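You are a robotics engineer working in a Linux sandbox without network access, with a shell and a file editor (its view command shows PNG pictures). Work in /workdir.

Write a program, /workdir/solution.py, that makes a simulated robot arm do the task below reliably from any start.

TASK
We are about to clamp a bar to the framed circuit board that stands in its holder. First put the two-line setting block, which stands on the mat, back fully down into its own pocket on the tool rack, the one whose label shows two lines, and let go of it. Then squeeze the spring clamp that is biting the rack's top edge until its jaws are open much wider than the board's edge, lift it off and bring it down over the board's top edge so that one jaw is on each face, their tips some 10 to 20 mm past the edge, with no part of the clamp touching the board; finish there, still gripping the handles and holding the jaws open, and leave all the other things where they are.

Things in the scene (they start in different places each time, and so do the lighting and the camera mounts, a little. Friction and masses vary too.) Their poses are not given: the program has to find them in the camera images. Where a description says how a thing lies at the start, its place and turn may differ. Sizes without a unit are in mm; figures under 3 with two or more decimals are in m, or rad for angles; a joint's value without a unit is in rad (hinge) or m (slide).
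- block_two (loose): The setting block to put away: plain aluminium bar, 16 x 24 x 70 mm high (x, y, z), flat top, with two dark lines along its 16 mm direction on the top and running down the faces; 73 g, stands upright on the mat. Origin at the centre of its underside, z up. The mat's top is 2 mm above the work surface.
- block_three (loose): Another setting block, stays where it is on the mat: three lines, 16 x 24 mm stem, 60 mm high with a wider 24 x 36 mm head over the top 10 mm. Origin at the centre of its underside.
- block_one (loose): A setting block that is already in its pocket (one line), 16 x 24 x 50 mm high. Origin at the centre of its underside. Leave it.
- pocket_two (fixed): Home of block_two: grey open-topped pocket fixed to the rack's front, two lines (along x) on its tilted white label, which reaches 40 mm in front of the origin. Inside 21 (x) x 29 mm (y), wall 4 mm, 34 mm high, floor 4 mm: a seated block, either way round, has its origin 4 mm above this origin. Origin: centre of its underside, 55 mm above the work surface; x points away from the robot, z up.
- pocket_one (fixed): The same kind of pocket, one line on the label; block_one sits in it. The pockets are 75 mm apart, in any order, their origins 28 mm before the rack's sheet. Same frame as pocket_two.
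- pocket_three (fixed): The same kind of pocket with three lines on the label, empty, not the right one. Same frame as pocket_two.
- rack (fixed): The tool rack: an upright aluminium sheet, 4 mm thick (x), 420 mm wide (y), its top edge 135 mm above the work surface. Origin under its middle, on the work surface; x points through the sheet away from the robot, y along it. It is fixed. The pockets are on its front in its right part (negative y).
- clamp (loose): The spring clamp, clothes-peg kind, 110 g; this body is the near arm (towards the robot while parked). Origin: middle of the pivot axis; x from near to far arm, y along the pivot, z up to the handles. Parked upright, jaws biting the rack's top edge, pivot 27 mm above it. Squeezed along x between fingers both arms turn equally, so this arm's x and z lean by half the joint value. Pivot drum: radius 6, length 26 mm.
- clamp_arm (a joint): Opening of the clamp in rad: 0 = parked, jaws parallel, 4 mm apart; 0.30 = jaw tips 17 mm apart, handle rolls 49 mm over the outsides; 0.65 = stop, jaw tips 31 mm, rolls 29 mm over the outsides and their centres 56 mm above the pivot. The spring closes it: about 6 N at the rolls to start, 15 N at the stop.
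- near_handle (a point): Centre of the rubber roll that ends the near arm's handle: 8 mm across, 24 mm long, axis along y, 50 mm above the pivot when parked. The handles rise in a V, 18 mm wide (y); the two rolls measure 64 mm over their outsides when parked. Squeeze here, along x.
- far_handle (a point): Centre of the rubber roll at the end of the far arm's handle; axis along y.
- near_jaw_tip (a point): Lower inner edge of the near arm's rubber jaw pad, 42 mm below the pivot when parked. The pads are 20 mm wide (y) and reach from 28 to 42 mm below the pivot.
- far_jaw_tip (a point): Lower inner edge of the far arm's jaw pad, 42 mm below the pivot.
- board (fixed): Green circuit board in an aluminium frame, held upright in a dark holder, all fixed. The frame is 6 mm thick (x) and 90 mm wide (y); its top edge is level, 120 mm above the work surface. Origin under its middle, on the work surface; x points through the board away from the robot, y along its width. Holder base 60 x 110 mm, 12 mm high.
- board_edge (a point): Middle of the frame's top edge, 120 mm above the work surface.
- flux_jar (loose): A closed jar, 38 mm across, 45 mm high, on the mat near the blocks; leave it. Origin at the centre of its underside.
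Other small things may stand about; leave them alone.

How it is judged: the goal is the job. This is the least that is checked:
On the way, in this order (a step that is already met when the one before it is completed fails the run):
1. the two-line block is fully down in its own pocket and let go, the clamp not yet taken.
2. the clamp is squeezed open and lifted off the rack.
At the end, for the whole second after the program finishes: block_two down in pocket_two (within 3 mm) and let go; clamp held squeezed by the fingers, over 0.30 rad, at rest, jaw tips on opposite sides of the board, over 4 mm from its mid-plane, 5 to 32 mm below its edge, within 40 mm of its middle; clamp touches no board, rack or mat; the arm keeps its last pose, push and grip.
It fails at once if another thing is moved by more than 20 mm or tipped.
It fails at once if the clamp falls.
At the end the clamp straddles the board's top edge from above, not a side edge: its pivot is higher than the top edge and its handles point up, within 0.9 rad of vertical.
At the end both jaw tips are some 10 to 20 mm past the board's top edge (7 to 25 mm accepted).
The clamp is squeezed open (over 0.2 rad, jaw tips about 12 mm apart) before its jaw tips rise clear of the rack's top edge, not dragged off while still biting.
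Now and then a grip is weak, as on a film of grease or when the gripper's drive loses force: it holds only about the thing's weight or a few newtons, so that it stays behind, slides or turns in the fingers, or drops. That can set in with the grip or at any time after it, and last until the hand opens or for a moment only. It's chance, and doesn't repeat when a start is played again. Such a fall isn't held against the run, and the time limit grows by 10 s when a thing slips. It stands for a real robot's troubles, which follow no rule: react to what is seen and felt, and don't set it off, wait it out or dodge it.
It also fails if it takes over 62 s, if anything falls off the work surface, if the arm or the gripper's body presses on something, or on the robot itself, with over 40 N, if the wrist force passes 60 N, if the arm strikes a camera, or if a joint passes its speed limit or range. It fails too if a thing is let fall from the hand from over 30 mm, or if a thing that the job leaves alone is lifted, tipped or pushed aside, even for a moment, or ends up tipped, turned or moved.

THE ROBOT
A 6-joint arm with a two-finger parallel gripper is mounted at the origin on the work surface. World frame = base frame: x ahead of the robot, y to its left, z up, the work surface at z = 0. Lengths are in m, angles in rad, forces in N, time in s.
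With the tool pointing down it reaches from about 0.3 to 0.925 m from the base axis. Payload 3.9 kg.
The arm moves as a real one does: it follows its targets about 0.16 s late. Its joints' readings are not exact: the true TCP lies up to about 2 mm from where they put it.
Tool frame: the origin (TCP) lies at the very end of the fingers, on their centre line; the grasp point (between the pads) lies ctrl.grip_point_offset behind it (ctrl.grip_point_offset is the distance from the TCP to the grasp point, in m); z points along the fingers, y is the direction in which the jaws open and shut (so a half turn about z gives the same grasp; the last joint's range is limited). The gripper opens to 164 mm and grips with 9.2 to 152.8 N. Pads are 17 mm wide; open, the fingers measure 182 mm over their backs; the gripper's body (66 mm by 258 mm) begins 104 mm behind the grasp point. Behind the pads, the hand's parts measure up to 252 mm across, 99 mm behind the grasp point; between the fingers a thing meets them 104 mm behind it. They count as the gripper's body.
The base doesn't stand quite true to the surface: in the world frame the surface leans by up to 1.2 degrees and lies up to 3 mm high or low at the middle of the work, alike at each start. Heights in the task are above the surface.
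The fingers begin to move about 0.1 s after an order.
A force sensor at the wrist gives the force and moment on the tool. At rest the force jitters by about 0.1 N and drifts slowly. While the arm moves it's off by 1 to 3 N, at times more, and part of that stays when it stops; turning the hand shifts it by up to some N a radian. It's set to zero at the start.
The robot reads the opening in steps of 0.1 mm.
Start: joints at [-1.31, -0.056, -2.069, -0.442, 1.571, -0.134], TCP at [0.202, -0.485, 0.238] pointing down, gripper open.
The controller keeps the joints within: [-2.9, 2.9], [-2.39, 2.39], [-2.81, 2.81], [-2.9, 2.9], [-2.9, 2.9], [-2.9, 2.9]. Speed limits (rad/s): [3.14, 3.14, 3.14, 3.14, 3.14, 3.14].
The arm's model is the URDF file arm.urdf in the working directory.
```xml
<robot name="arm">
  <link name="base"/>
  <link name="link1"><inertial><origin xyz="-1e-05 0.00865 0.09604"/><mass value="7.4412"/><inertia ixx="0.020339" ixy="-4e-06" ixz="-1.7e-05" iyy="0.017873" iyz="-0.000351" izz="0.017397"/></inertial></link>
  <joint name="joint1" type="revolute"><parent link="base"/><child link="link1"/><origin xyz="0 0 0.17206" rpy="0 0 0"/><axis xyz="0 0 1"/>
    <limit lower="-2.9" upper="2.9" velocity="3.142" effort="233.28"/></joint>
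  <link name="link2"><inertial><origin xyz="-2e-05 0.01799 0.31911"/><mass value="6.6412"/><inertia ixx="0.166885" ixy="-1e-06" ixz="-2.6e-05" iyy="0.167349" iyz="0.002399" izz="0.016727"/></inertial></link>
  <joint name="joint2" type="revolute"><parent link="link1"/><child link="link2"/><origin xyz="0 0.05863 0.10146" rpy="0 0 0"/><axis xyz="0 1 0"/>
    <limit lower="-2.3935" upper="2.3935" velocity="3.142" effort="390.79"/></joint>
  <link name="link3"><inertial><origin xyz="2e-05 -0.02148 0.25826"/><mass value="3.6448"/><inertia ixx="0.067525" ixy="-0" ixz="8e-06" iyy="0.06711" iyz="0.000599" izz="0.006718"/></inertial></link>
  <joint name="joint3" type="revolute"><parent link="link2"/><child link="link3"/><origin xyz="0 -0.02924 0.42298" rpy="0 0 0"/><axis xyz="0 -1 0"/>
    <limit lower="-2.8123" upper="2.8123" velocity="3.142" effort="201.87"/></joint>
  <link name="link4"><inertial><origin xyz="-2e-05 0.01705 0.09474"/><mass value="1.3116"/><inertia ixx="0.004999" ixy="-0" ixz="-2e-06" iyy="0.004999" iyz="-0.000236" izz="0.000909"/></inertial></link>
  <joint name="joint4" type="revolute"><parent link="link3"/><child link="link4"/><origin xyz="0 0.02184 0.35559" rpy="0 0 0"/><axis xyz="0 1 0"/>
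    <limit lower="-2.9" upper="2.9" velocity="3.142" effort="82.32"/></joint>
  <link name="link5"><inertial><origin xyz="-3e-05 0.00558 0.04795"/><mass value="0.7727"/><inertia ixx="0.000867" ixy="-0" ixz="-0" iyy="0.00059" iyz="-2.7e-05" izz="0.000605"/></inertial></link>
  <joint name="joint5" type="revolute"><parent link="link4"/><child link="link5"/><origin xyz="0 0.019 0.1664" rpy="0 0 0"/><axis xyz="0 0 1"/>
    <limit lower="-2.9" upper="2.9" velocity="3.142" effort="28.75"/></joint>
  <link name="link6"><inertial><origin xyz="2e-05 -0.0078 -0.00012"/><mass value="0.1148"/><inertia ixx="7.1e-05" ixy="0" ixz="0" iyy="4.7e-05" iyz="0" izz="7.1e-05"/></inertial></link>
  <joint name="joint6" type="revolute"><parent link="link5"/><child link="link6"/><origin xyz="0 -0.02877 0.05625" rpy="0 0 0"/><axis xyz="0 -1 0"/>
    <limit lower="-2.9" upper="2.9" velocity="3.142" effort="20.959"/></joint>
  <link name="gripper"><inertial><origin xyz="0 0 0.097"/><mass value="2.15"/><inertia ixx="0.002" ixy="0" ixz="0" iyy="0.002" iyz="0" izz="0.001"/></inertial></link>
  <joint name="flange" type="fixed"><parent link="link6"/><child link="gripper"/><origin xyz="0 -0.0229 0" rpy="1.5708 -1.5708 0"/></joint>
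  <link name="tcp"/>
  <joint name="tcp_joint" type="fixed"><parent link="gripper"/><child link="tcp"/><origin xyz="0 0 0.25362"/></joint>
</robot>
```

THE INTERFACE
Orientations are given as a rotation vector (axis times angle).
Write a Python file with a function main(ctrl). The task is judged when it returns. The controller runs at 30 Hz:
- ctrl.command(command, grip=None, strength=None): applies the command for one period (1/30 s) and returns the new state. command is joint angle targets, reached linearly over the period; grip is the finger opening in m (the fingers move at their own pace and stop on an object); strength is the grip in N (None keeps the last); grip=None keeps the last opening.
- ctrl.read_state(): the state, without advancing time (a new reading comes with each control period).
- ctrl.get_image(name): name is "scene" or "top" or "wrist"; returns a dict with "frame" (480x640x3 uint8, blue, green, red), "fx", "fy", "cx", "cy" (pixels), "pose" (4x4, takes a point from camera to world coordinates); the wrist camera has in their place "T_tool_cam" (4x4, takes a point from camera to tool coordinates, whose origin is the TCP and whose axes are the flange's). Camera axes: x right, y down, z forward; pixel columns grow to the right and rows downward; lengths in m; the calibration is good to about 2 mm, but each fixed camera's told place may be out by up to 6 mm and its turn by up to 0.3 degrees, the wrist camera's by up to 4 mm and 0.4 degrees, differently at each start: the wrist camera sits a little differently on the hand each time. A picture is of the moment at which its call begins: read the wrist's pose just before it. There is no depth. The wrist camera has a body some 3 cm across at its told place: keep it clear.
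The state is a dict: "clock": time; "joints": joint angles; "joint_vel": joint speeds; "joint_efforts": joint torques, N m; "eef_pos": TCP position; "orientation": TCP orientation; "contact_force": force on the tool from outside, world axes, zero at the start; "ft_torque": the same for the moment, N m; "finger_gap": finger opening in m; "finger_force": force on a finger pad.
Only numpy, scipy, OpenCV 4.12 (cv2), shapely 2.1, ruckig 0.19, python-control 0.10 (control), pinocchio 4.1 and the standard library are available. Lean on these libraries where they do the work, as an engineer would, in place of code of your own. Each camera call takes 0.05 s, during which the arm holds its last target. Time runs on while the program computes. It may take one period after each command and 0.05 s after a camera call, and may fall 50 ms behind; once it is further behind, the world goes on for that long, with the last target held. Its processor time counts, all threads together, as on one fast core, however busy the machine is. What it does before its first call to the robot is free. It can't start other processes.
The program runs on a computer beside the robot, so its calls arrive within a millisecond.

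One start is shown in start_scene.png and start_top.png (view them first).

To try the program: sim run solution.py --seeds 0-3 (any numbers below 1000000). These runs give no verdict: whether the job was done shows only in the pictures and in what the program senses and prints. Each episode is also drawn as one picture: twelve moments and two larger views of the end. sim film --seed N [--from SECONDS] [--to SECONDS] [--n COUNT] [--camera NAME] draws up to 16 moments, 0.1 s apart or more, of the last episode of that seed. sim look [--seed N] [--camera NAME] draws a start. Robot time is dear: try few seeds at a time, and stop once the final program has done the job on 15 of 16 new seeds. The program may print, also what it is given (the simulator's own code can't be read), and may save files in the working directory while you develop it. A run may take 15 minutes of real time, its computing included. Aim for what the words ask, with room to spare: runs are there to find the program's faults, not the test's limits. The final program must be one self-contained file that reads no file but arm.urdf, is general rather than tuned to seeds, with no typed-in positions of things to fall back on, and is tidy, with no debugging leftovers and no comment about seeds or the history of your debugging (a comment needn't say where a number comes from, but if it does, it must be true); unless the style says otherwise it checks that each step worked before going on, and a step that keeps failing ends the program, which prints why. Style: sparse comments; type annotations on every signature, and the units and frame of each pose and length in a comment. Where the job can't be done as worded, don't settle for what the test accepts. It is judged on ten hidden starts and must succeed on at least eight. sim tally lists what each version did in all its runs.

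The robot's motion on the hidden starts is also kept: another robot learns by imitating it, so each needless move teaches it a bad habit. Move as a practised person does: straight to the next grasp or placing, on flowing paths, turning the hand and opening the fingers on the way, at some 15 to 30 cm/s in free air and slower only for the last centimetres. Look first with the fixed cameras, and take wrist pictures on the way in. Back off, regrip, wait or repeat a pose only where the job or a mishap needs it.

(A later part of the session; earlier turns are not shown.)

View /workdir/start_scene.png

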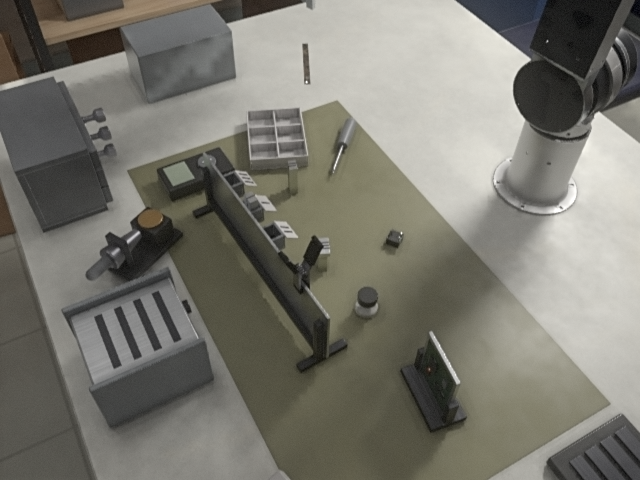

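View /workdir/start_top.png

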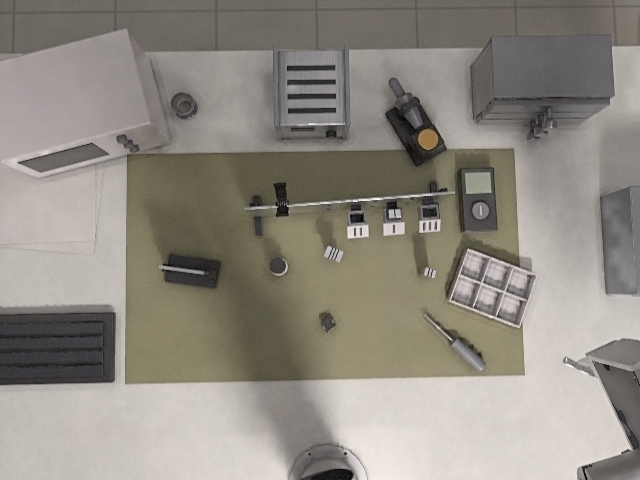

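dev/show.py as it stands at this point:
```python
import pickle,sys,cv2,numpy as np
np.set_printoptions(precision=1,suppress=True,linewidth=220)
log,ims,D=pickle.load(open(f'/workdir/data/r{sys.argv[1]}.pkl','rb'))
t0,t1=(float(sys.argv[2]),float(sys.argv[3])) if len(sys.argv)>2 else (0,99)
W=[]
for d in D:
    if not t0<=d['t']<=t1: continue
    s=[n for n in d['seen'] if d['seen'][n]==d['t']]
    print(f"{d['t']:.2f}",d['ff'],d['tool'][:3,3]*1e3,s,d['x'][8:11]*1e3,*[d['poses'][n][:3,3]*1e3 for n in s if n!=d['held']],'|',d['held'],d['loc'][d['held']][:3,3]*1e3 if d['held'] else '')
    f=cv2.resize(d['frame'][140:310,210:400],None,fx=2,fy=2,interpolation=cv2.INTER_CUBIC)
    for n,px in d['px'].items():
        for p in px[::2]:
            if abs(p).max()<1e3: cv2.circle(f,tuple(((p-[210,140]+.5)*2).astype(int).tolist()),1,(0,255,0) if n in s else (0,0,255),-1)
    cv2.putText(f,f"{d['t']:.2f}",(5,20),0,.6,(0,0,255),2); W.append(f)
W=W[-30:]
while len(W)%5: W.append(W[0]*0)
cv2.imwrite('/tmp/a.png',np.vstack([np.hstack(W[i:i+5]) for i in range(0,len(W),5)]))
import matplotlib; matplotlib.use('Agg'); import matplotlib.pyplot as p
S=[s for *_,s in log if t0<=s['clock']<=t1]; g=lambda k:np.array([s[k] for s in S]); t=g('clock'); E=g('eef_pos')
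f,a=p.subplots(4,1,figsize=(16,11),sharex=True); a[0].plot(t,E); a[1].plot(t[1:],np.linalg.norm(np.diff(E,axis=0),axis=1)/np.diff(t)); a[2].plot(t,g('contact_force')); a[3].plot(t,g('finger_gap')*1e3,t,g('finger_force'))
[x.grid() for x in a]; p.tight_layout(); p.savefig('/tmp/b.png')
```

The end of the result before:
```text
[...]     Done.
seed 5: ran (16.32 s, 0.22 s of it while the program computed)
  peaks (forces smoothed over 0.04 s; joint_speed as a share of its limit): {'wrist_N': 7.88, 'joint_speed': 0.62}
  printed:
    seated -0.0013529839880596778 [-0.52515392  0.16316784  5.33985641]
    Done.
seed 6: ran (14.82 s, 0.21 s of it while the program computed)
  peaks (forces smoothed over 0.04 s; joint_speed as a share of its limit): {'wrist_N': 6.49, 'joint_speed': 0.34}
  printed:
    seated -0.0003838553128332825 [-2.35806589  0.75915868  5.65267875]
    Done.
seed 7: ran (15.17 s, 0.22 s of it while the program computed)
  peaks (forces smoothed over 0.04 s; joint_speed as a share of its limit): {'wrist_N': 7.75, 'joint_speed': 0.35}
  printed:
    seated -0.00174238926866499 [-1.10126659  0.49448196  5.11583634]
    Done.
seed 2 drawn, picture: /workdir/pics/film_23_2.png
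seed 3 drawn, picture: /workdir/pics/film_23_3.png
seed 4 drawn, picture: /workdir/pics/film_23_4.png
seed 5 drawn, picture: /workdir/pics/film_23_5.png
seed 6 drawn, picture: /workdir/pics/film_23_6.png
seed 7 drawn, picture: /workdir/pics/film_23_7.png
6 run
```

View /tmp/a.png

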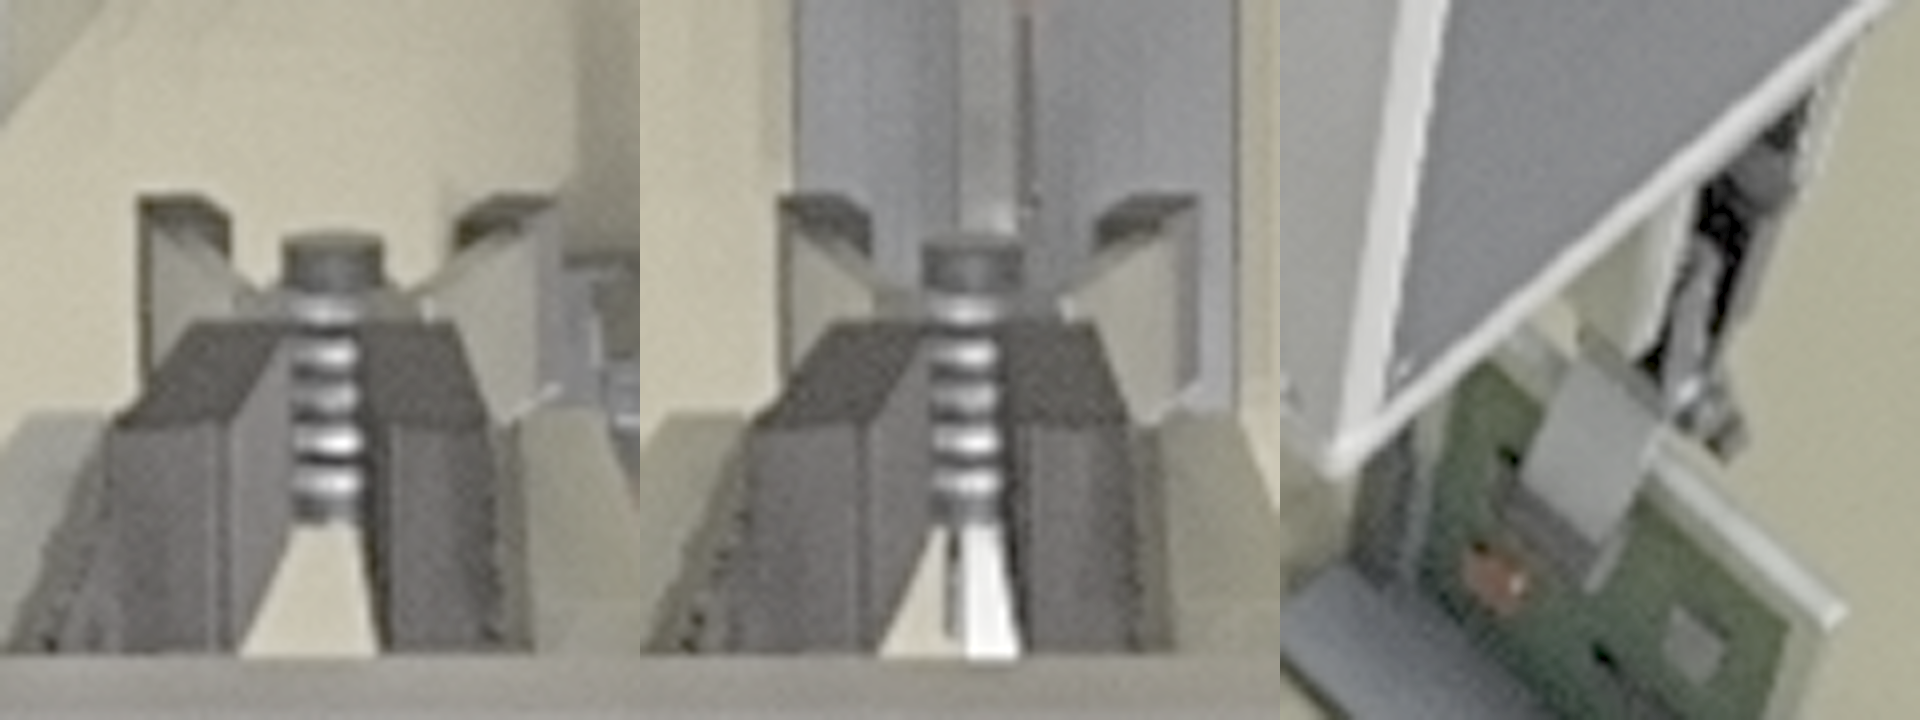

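```bash
cd /workdir; python3 dev/show.py 4 0 12; python3 dev/show.py 3 0 10.5; for s in 2 5 6 7; do python3 - <<E
import pickle,numpy as np
np.set_printoptions(precision=1,suppress=True,linewidth=220)
log,ims,D=pickle.load(open('/workdir/data/r$s.pkl','rb'))
for d in (D[5],D[12],D[-1]): print($s,d['ff'],d['x'][:12]*1e3,d['x'][-1]*100)
E
done
```

View /tmp/a.png

```text
0.37 1 [ 201.9 -484.5  238.4] [] [0. 0. 0.] | None 
2.05 1 [ 327.7 -159.8  193. ] ['pocket'] [-2.1 -0.9  1.8] [ 618.1 -209.5   52.8] | None 
2.43 2 [369.3 -59.1 177.9] ['pocket'] [-2.5  1.8  1.7] [ 618.  -210.    52.4] | None 
2.85 2 [411.3  48.8 161.8] ['pocket'] [-3.   0.   8.7] [ 617.6 -210.8   52. ] | None 
3.27 2 [440.2 124.3 143.5] ['pocket', 'block'] [-2.8 -1.7  6.8] [ 617.4 -211.3   52.2] [439.6 127.9  -0.3] | None 
3.68 2 [440.6 128.3  88.6] ['block'] [-3.  -3.2  4.4] [440.  128.3  -1.5] | None 
4.10 2 [441.  128.6  55.5] ['block'] [-3.2 -4.   2.3] [440.4 128.5  -2.3] | None 
4.62 2 [440.8 128.7  40.1] ['block'] [-3.1 -4.1  2.1] | block [-0.2 -0.4 42.3]
5.03 2 [438.7 128.4  51.2] ['block'] [-3.  -4.2  2.2] | block [-0.2 -0.5 42.3]
5.42 2 [440.5 128.7 134.9] ['pocket', 'block'] [-2.9 -4.1  2.8] [ 617.  -211.7   52.3] | block [-0.3 -0.5 42.3]
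5.80 2 [458.8  92.3 161.7] ['pocket', 'block'] [-3.  -4.8  7.7] [ 616.9 -211.6   52.1] | block [-0.3 -0.5 42.4]
6.22 2 [511.8  -7.9 162.1] ['pocket', 'block'] [-3.8 -0.8 10. ] [ 617.1 -210.8   51.4] | block [-0.4 -0.5 42.8]
6.63 2 [ 566.  -111.4  161.8] ['pocket', 'block'] [-3.4 -0.8 10.7] [ 617.  -210.7   51.9] | block [-0.4 -0.5 43.6]
7.05 2 [ 611.6 -199.1  162.7] ['pocket', 'block'] [-3.3 -0.8 11. ] [ 617.  -210.7   51.9] | block [-0.4 -0.5 43.8]
7.47 2 [ 617.4 -210.7  139.5] ['pocket', 'block'] [-3.3 -0.8 10.9] [ 617.  -210.8   52. ] | block [-0.5 -0.5 43.6]
9.65 2 [ 615.8 -210.7  101.2] ['block'] [-3.4 -0.6 10.9] [ 616.3 -212.9   55.6] | None 
10.07 2 [ 617.4 -211.5  196.2] ['pocket'] [-3.3 -0.6 10.9] [ 617.  -210.9   51.9] | None 
10.48 2 [ 618.2 -170.2  243.6] ['pocket'] [-3.2 -0.  10.3] [ 617.  -210.8   52.1] | None 
10.90 2 [618.7 -56.  244.1] ['pocket'] [-3.5  0.2 11.2] [ 616.9 -210.8   51.7] | None 
11.32 2 [618.8  42.5 243.9] ['clamp'] [-3.6 -0.1 11.2] [618.8  54.9 158.6] | None 
11.73 2 [619.2  54.6 224.5] ['clamp'] [-3.7 -0.2 11.2] [618.8  55.  158.4] | None 
0.40 1 [ 201.9 -484.5  238.4] [] [0. 0. 0.] | None 
1.45 1 [ 275.5 -328.3  214.7] ['pocket'] [-0.1  4.9  0.1] [ 567.  -169.1   54.9] | None 
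1.87 1 [ 324.1 -221.5  199.3] ['pocket'] [-0.6  9.4  8.8] [ 566.7 -169.6   54.4] | None 
2.28 1 [ 372.5 -117.1  185.2] ['pocket', 'block'] [-0.2  9.4  9.7] [ 566.5 -170.    54.9] [459.7  74.9   5.1] | None 
2.70 1 [418.9 -13.6 168.6] ['pocket', 'block'] [-0.5  7.6  9.5] [ 566.5 -170.1   54.7] [460.   75.2   4.3] | None 
3.12 1 [457.3  68.2 147.6] ['pocket', 'block'] [-0.9  5.9 11.9] [ 566.7 -170.1   54.3] [460.   75.3   3.5] | None 
3.50 1 [460.8  75.4  95.5] ['block'] [-1.2  5.  11.1] [460.   75.3   2.9] | None 
3.92 1 [461.1  75.3  62.9] ['block'] [-1.4  4.9 11.3] [459.8  75.4   2.6] | None 
4.47 1 [460.5  75.2  45. ] ['block'] [-5.2  3.8 11.4] | block [-0.2  0.3 42.4]
4.88 1 [458.5  75.2  56.1] ['block'] [-5.4  3.7 11.4] | block [-0.2  0.3 42.5]
5.30 1 [460.5  74.8 142.5] ['pocket', 'block'] [-5.2  4.1 12.3] [ 566.2 -167.9   50.1] | block [-0.2  0.3 42.2]
5.72 1 [487.3  14.7 159.9] ['pocket', 'block'] [-5.4  5.5 12.8] [ 566.2 -167.7   49.9] | block [-0.2  0.3 42.2]
6.13 1 [534.3 -91.  159.9] ['pocket', 'block'] [-5.5  5.9 13.9] [ 566.4 -167.6   49.9] | block [-0.3  0.3 42.5]
6.55 1 [ 566.  -163.6  158.2] ['pocket', 'block'] [-5.6  6.3 13.3] [ 566.6 -167.6   49.8] | block [-0.2  0.3 42.2]
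8.27 1 [ 566.3 -167.   107.5] ['block'] [-5.7  6.4 13.5] [ 566.5 -167.8   53.3] | None 
8.68 1 [ 567.9 -167.7  201.4] ['pocket'] [-5.8  6.7 14.1] [ 566.5 -167.5   49.6] | None 
9.10 1 [ 571.  -143.6  242.4] ['pocket', 'clamp'] [-5.9  6.9 14.5] [ 566.4 -167.5   49.5] [594.3  21.  157.4] | None 
9.52 2 [581.4 -76.2 243.3] ['pocket'] [-6.   6.8 15.1] [ 565.6 -167.2   49.4] | None 
9.93 2 [590.2  -6.4 242.9] ['pocket'] [-6.1  7.1 15.5] [ 565.3 -167.    49.3] | None 
10.35 2 [594.6  20.2 236.2] ['clamp'] [-6.4  7.5 16.1] [594.2  21.9 156.9] | None 
2 1 [ 2.  -1.  -0.5  8.2  1.4 -5.3 -6.3  1.1 -1.7  5.9  3.9  2. ] -0.00976204810486479
2 3 [ 2.4 -1.1 -0.5  6.5  2.1 -5.1 -6.4 -0.5 -1.5  5.7  7.2  2. ] 0.043112466729724325
2 4 [ 3.1 -1.1  0.1  3.3  1.8 -5.7 -8.1  0.2 -2.7  6.1 12.9  2.5] 0.1297689406441457
5 1 [-3.2 -1.5  0.5  4.3  5.4 -2.5 -2.7 -0.7 -3.5  0.3 18.7  0.7] 0.1216190510524236
5 2 [-3.2 -2.   1.   4.1  6.3 -3.2 -2.3 -0.3 -3.7 -0.2 21.   0.9] -0.0392908153245068
5 4 [-3.2 -1.8  0.4  3.8  4.9 -3.1 -3.   0.4 -3.9  0.5 20.9  1.7] 0.2164879937802745
6 4 [ 0.3 -0.2  1.1  8.1 -0.6 -0.3  0.1  2.1 -0.7  1.4 12.7 -1.6] 0.4650221466295878
6 4 [ 0.1 -0.5  1.7  8.3  0.6 -0.4 -0.3  2.1 -0.8  3.2 17.5 -1.5] 0.10947616671199466
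6 4 [ 0.2 -0.5  1.3  8.2  0.3 -0.9 -0.6  2.  -0.1  3.5 16.4 -0.9] 0.08994653400552446
7 1 [-0.6  0.9  0.7 10.   1.4  0.5 -1.2  2.6 -2.6  0.1 19.4 -0.6] 0.14349838818124766
7 2 [-0.8  1.   0.6 10.6  1.2  1.4 -1.6  2.3 -2.3 -0.5 20.5 -0.7] 0.04244671211912795
7 3 [-0.7  1.2 -0.  10.7  0.4  1.  -1.8  1.3 -1.2 -0.1 18.5 -1.9] 0.037349754159891606
```

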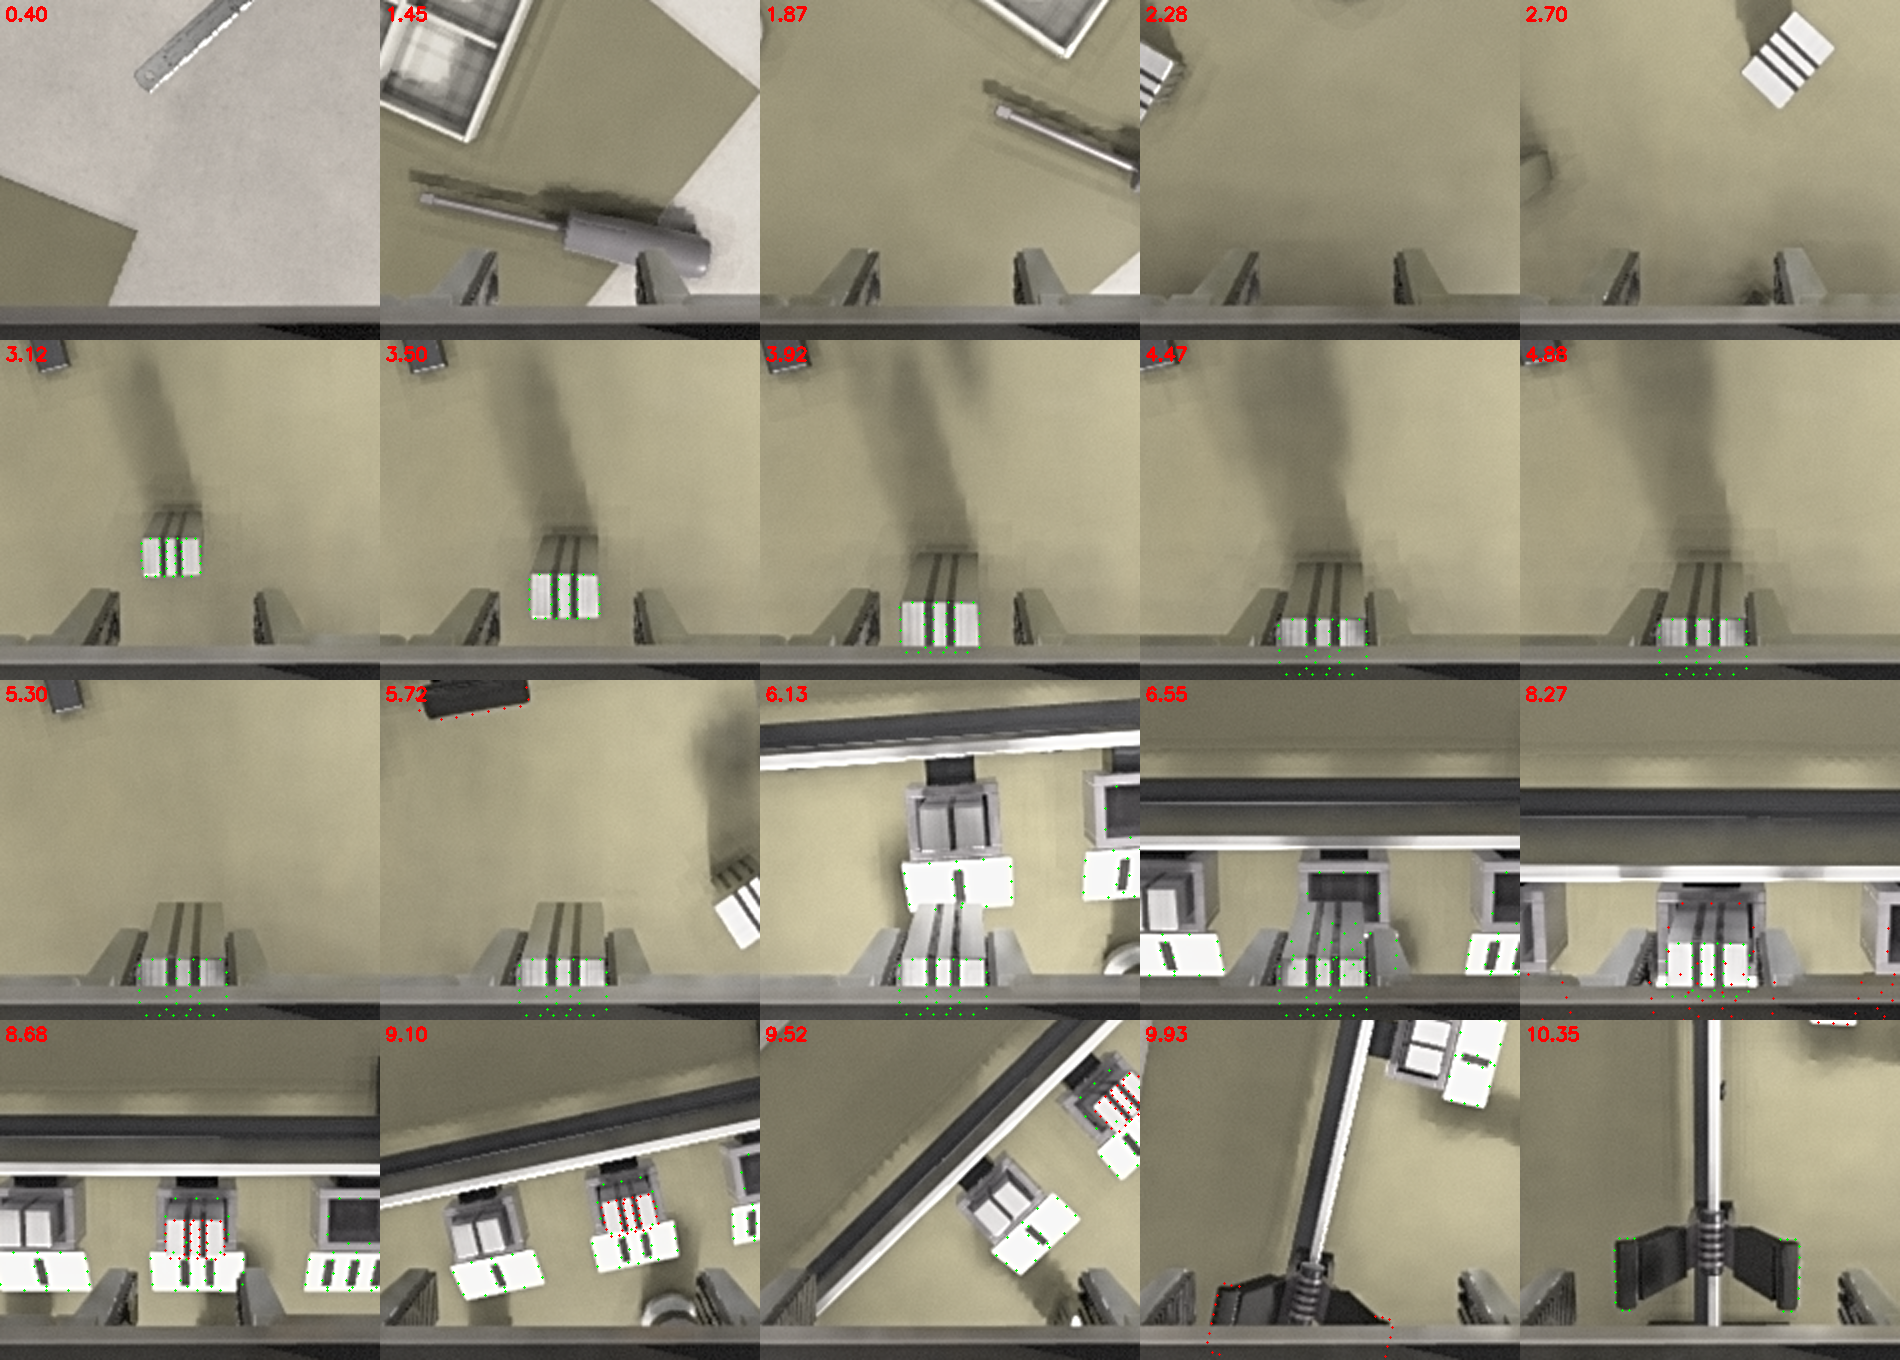

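```bash
cd /workdir; cat > dev/batch.py <<'E'
import sys,pickle; sys.path[:0]=['/workdir','/workdir/dev']
import numpy as np,cv2,solution as S,pinocchio as pin
np.set_printoptions(precision=2,suppress=True,linewidth=220)
def Kof(im): return np.array([[im['fx'],0,im['cx']],[0,im['fy'],im['cy']],[0,0,1]])
model=pin.buildModelFromUrdf('/workdir/arm.urdf'); data=model.createData(); FID=model.getFrameId('tcp')
NM=['block','pocket','clamp','board','tool']
def collect(seed):
    log,ims,D=pickle.load(open(f'/workdir/data/r{seed}.pkl','rb'))
    top=ims[0][2]; f,o=S.survey(S.View(top['frame'],Kof(top),top['pose'],np.eye(4),0))
    W=[i for i in ims if i[0]=='wrist']; K=Kof(W[0][2]); M=W[0][2]['T_tool_cam']
    E=dict(block=S.block_edges(),pocket=S.pocket_edges(o),clamp=S.clamp_edges(0),board=S.board_edges())
    rows=[];Ts=[];Js=[];picked=False;last={}
    for k,(d,(_,st,im)) in enumerate(zip(D,W)):
        v=S.View(d['frame'],K,M,d['tool'],st['finger_gap']); pic=S.Picture(v); sc=S.Scene(f,M); sc.tool=d['tool']
        Ts.append(d['tool']); Js.append(pin.computeFrameJacobian(model,data,st['joints'],FID).copy())
        picked|=d['held'] is not None
        for n in NM:
            sc.x[:]=0; sc.x[-1]=d['x'][-1]; sc.nominal['camera']=d['loc']['camera']
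            if n=='tool':
                if d['held'] or k==0: continue
                e=S.finger_edges(v.gap); sc.nominal['camera']=D[-1]['loc']['camera']; hull=[]
                if not any(abs(v.gap-g)<.0005 for g in(.034,.042,.082)) or d['tool'][2,3]<.09 : continue
            else:
                if d['seen'][n]!=d['t'] or d['held']==n or (n=='block' and picked): continue
                sc.parent[n]='world'; sc.nominal[n]=d['poses'][n]; e=E[n]; last[n]=d['poses'][n]
                hull=[('tool',h) for h in S.finger_hulls(v.gap)]+([('tool',S.box((-.016,.016),(-.024,.024),(-.03,.088 if d['held']=='clamp' else .058)))] if d['held'] else [])
            m=sc.clear_view(v,hull); px=sc.project(K,n,e.points); t=sc.project(K,n,e.points+1e-4*e.along)-px; N=t[:,::-1]*(1,-1)/np.linalg.norm(t,axis=1)[:,None]
            sn,ok=pic.snap(px,N,e.signed,2); ok&=m[px[:,1].astype(int).clip(0,479),px[:,0].astype(int).clip(0,639)]>0
            rows.append(np.c_[np.full(len(px),k),np.full(len(px),NM.index(n)),e.points,N,sn,e.signed][ok])
    return dict(r=np.vstack(rows),T=np.array(Ts),J=np.array(Js),K=K,M=M,last=last,D=D)
G=['h','ta','tb','f','u0','v0','k1','k2','bloom','bev','cr','bw','bl']
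gs=np.array([1,1,1,.1,8,8,.1,.1,1,.01,.01,.01,.01])
ls=np.r_[[.0025]*3,[.004]*3,[float(sys.argv[2]) if len(sys.argv)>2 else .001]*6,[1]*10]
def poses(R,g,l):
    g=dict(zip(G,g)); Sf=S.pose((.5,0,g['h']),(g['ta'],g['tb'],0))@S.pose((-.5,0,0))
    def o(n,z,d): T=R['last'][n]; return Sf@S.pose((T[0,3]+d[0],T[1,3]+d[1],z),(0,0,S.heading(T)+d[2]))
    P=o('pocket',.055,l[15:18])
    return [o('block',.002,l[12:15]),P,P@S.pose((.03,(np.linalg.inv(R['last']['pocket'])@R['last']['clamp'])[1,3]+l[18],.107)),o('board',0,l[19:22])]
def res(R,g,l):
    r=R['r']; k=r[:,0].astype(int); n=r[:,1].astype(int); p=r[:,2:5].copy(); gd=dict(zip(G,g))
    b=n==0; p[b,0]-=gd['bev']*(abs(p[b,0])>.00799)*np.sign(p[b,0]); p[b,1]-=gd['bev']*(abs(p[b,1])>.01199)*np.sign(p[b,1])
    b=n==2; p[b,0]+=gd['cr']*np.sign(p[b,0]); b=n==3; p[b,0]+=gd['bw']*(abs(p[b,0])>.00299)*np.sign(p[b,0])
    Ci=np.linalg.inv(R['M']@S.pose(R['M'][:3,:3].T@l[:3],l[3:6])); Ti=np.linalg.inv(R['T']@np.array([S.pose(v[:3],v[3:]) for v in R['J']@l[6:12]]))
    A=np.array([Ci@Ti@O for O in poses(R,g,l)]+[np.broadcast_to(Ci,Ti.shape)])[n,k]
    X=np.einsum('nij,nj->ni',A[:,:3,:3],p)+A[:,:3,3]; u=X[:,:2]/X[:,2:]; r2=(u*u).sum(1)[:,None]
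    px=u*(1+gd['k1']*r2+gd['k2']*r2*r2)*R['K'][0,0]*(1+gd['f'])+R['K'][:2,2]+[gd['u0'],gd['v0']]
    return ((px-r[:,7:9])*r[:,5:7]).sum(1)-gd['bloom']*r[:,9]
seeds=eval(sys.argv[1]); Rs=[collect(s) for s in seeds]; ng,nl=len(G),len(ls); x=np.zeros(ng+nl*len(Rs)); sig=np.r_[gs,np.tile(ls,len(Rs))]
for it,c in enumerate((30,5,1,.5,.4,.3,.3)):
    H=np.diag(1/sig**2); b=x/sig**2; med=[]
    for i,R in enumerate(Rs):
        ix=np.r_[:ng,ng+i*nl:ng+(i+1)*nl]; y=x[ix]; e=res(R,y[:ng],y[ng:])
        J=np.array([(res(R,(y+1e-6*v)[:ng],(y+1e-6*v)[ng:])-e)/1e-6 for v in np.eye(len(y))]).T
        w=1/(1+(e/c)**2)/.6**2; H[np.ix_(ix,ix)]+=(J.T*w)@J; b[ix]+=J.T@(w*e); med.append([np.median(abs(e[R['r'][:,1]==n])) for n in range(5)])
    x-=np.linalg.solve(H,b)
sd=np.sqrt(np.diag(np.linalg.inv(H))); print({n:f'{v:.5f}+-{s:.5f}' for n,v,s in zip(G,x,sd)})
for i,R in enumerate(Rs):
    l=x[ng+i*nl:ng+(i+1)*nl]; P=poses(R,x[:ng],l)
    print(seeds[i],np.array(med[i]),'mount',l[:6]*1e3,'q',l[6:12]*1e3,'err',*[(R['last'][n][:3,3]-T[:3,3])*1e3 for n,T in zip(NM,P)])
pickle.dump({s:(x[:ng],x[ng+i*nl:ng+(i+1)*nl]) for i,s in enumerate(seeds)},open('/tmp/batch.pkl','wb'))
E
OMP_NUM_THREADS=1 python3 dev/batch.py "range(1,8)"
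```

```text
{'h': '-0.00037+-0.00020', 'ta': '0.00271+-0.00042', 'tb': '0.01100+-0.00045', 'f': '0.00182+-0.00064', 'u0': '0.62249+-0.15439', 'v0': '0.65142+-0.21863', 'k1': '-0.00347+-0.00138', 'k2': '0.00216+-0.00152', 'bloom': '0.18569+-0.00708', 'bev': '0.00043+-0.00002', 'cr': '-0.00009+-0.00003', 'bw': '0.00000+-0.00002', 'bl': '0.00000+-0.01000'}
1 [0.18 0.17 0.13 0.43 0.07] mount [1.47 2.57 1.06 3.68 3.46 0.12] q [ 0.01 -0.26  0.39 -1.55 -2.21 -0.41] err [-0.76  1.05 -3.2 ] [-0.87  0.46 -1.34] [-0.98  0.81 -1.82] [-1.62 -0.36 -2.26]
2 [0.31 0.4  0.24 0.15 0.28] mount [ 2.75  0.18  0.53  3.09 -2.66 -4.65] q [ 0.    0.43  1.62 -1.58 -5.06  0.81] err [-1.25  1.39 -0.63] [-2.14  2.47 -0.96] [-1.67  1.89 -0.68] [-2.74  1.89  0.35]
3 [0.24 0.23 0.24 0.08 0.19] mount [-0.34 -0.63  2.58  3.78  5.74 -1.7 ] q [ 0.01 -1.28  0.35 -1.63 -1.89 -0.32] err [-0.57 -1.59  0.34] [-1.91  1.18 -4.11] [-1.07  1.42 -3.88] [-2.07  1.11 -2.36]
4 [0.18 0.17 0.08 0.21 0.24] mount [-1.13  0.12 -2.4   3.77  2.28  1.58] q [ 0.01 -0.4   0.86 -0.98 -2.2   0.18] err [ 0.86  0.91 -4.93] [-0.16  0.93 -1.03] [-0.51  1.04 -1.97] [-1.    0.36 -2.2 ]
5 [0.17 0.19 0.15 0.06 0.23] mount [-2.93 -1.18 -0.63  1.9   2.87 -4.36] q [-0.01 -0.86  0.94 -1.23 -2.16 -1.55] err [-2.5   0.36 -3.67] [-2.45  0.54 -2.95] [-1.64  1.12 -3.92] [-3.24  0.17 -2.98]
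6 [0.22 0.17 0.13 0.17 0.4 ] mount [ 0.8  -0.73  3.16  2.89  3.72 -1.01] q [ 0.    0.22  1.08 -1.48 -2.45  0.  ] err [-1.03  0.83  0.33] [-1.03  0.54  0.44] [-1.03  0.46  0.42] [-1.79 -0.25  1.32]
7 [0.23 0.2  0.12 0.07 0.19] mount [-0.25  1.63  1.7   5.22  0.06  1.5 ] q [-0.   -0.85  1.02 -1.82 -2.77 -0.53] err [-1.91  0.8  -1.3 ] [-1.82  0.44 -0.59] [-1.55  0.51 -1.38] [-2.74 -0.51 -0.6 ]
```

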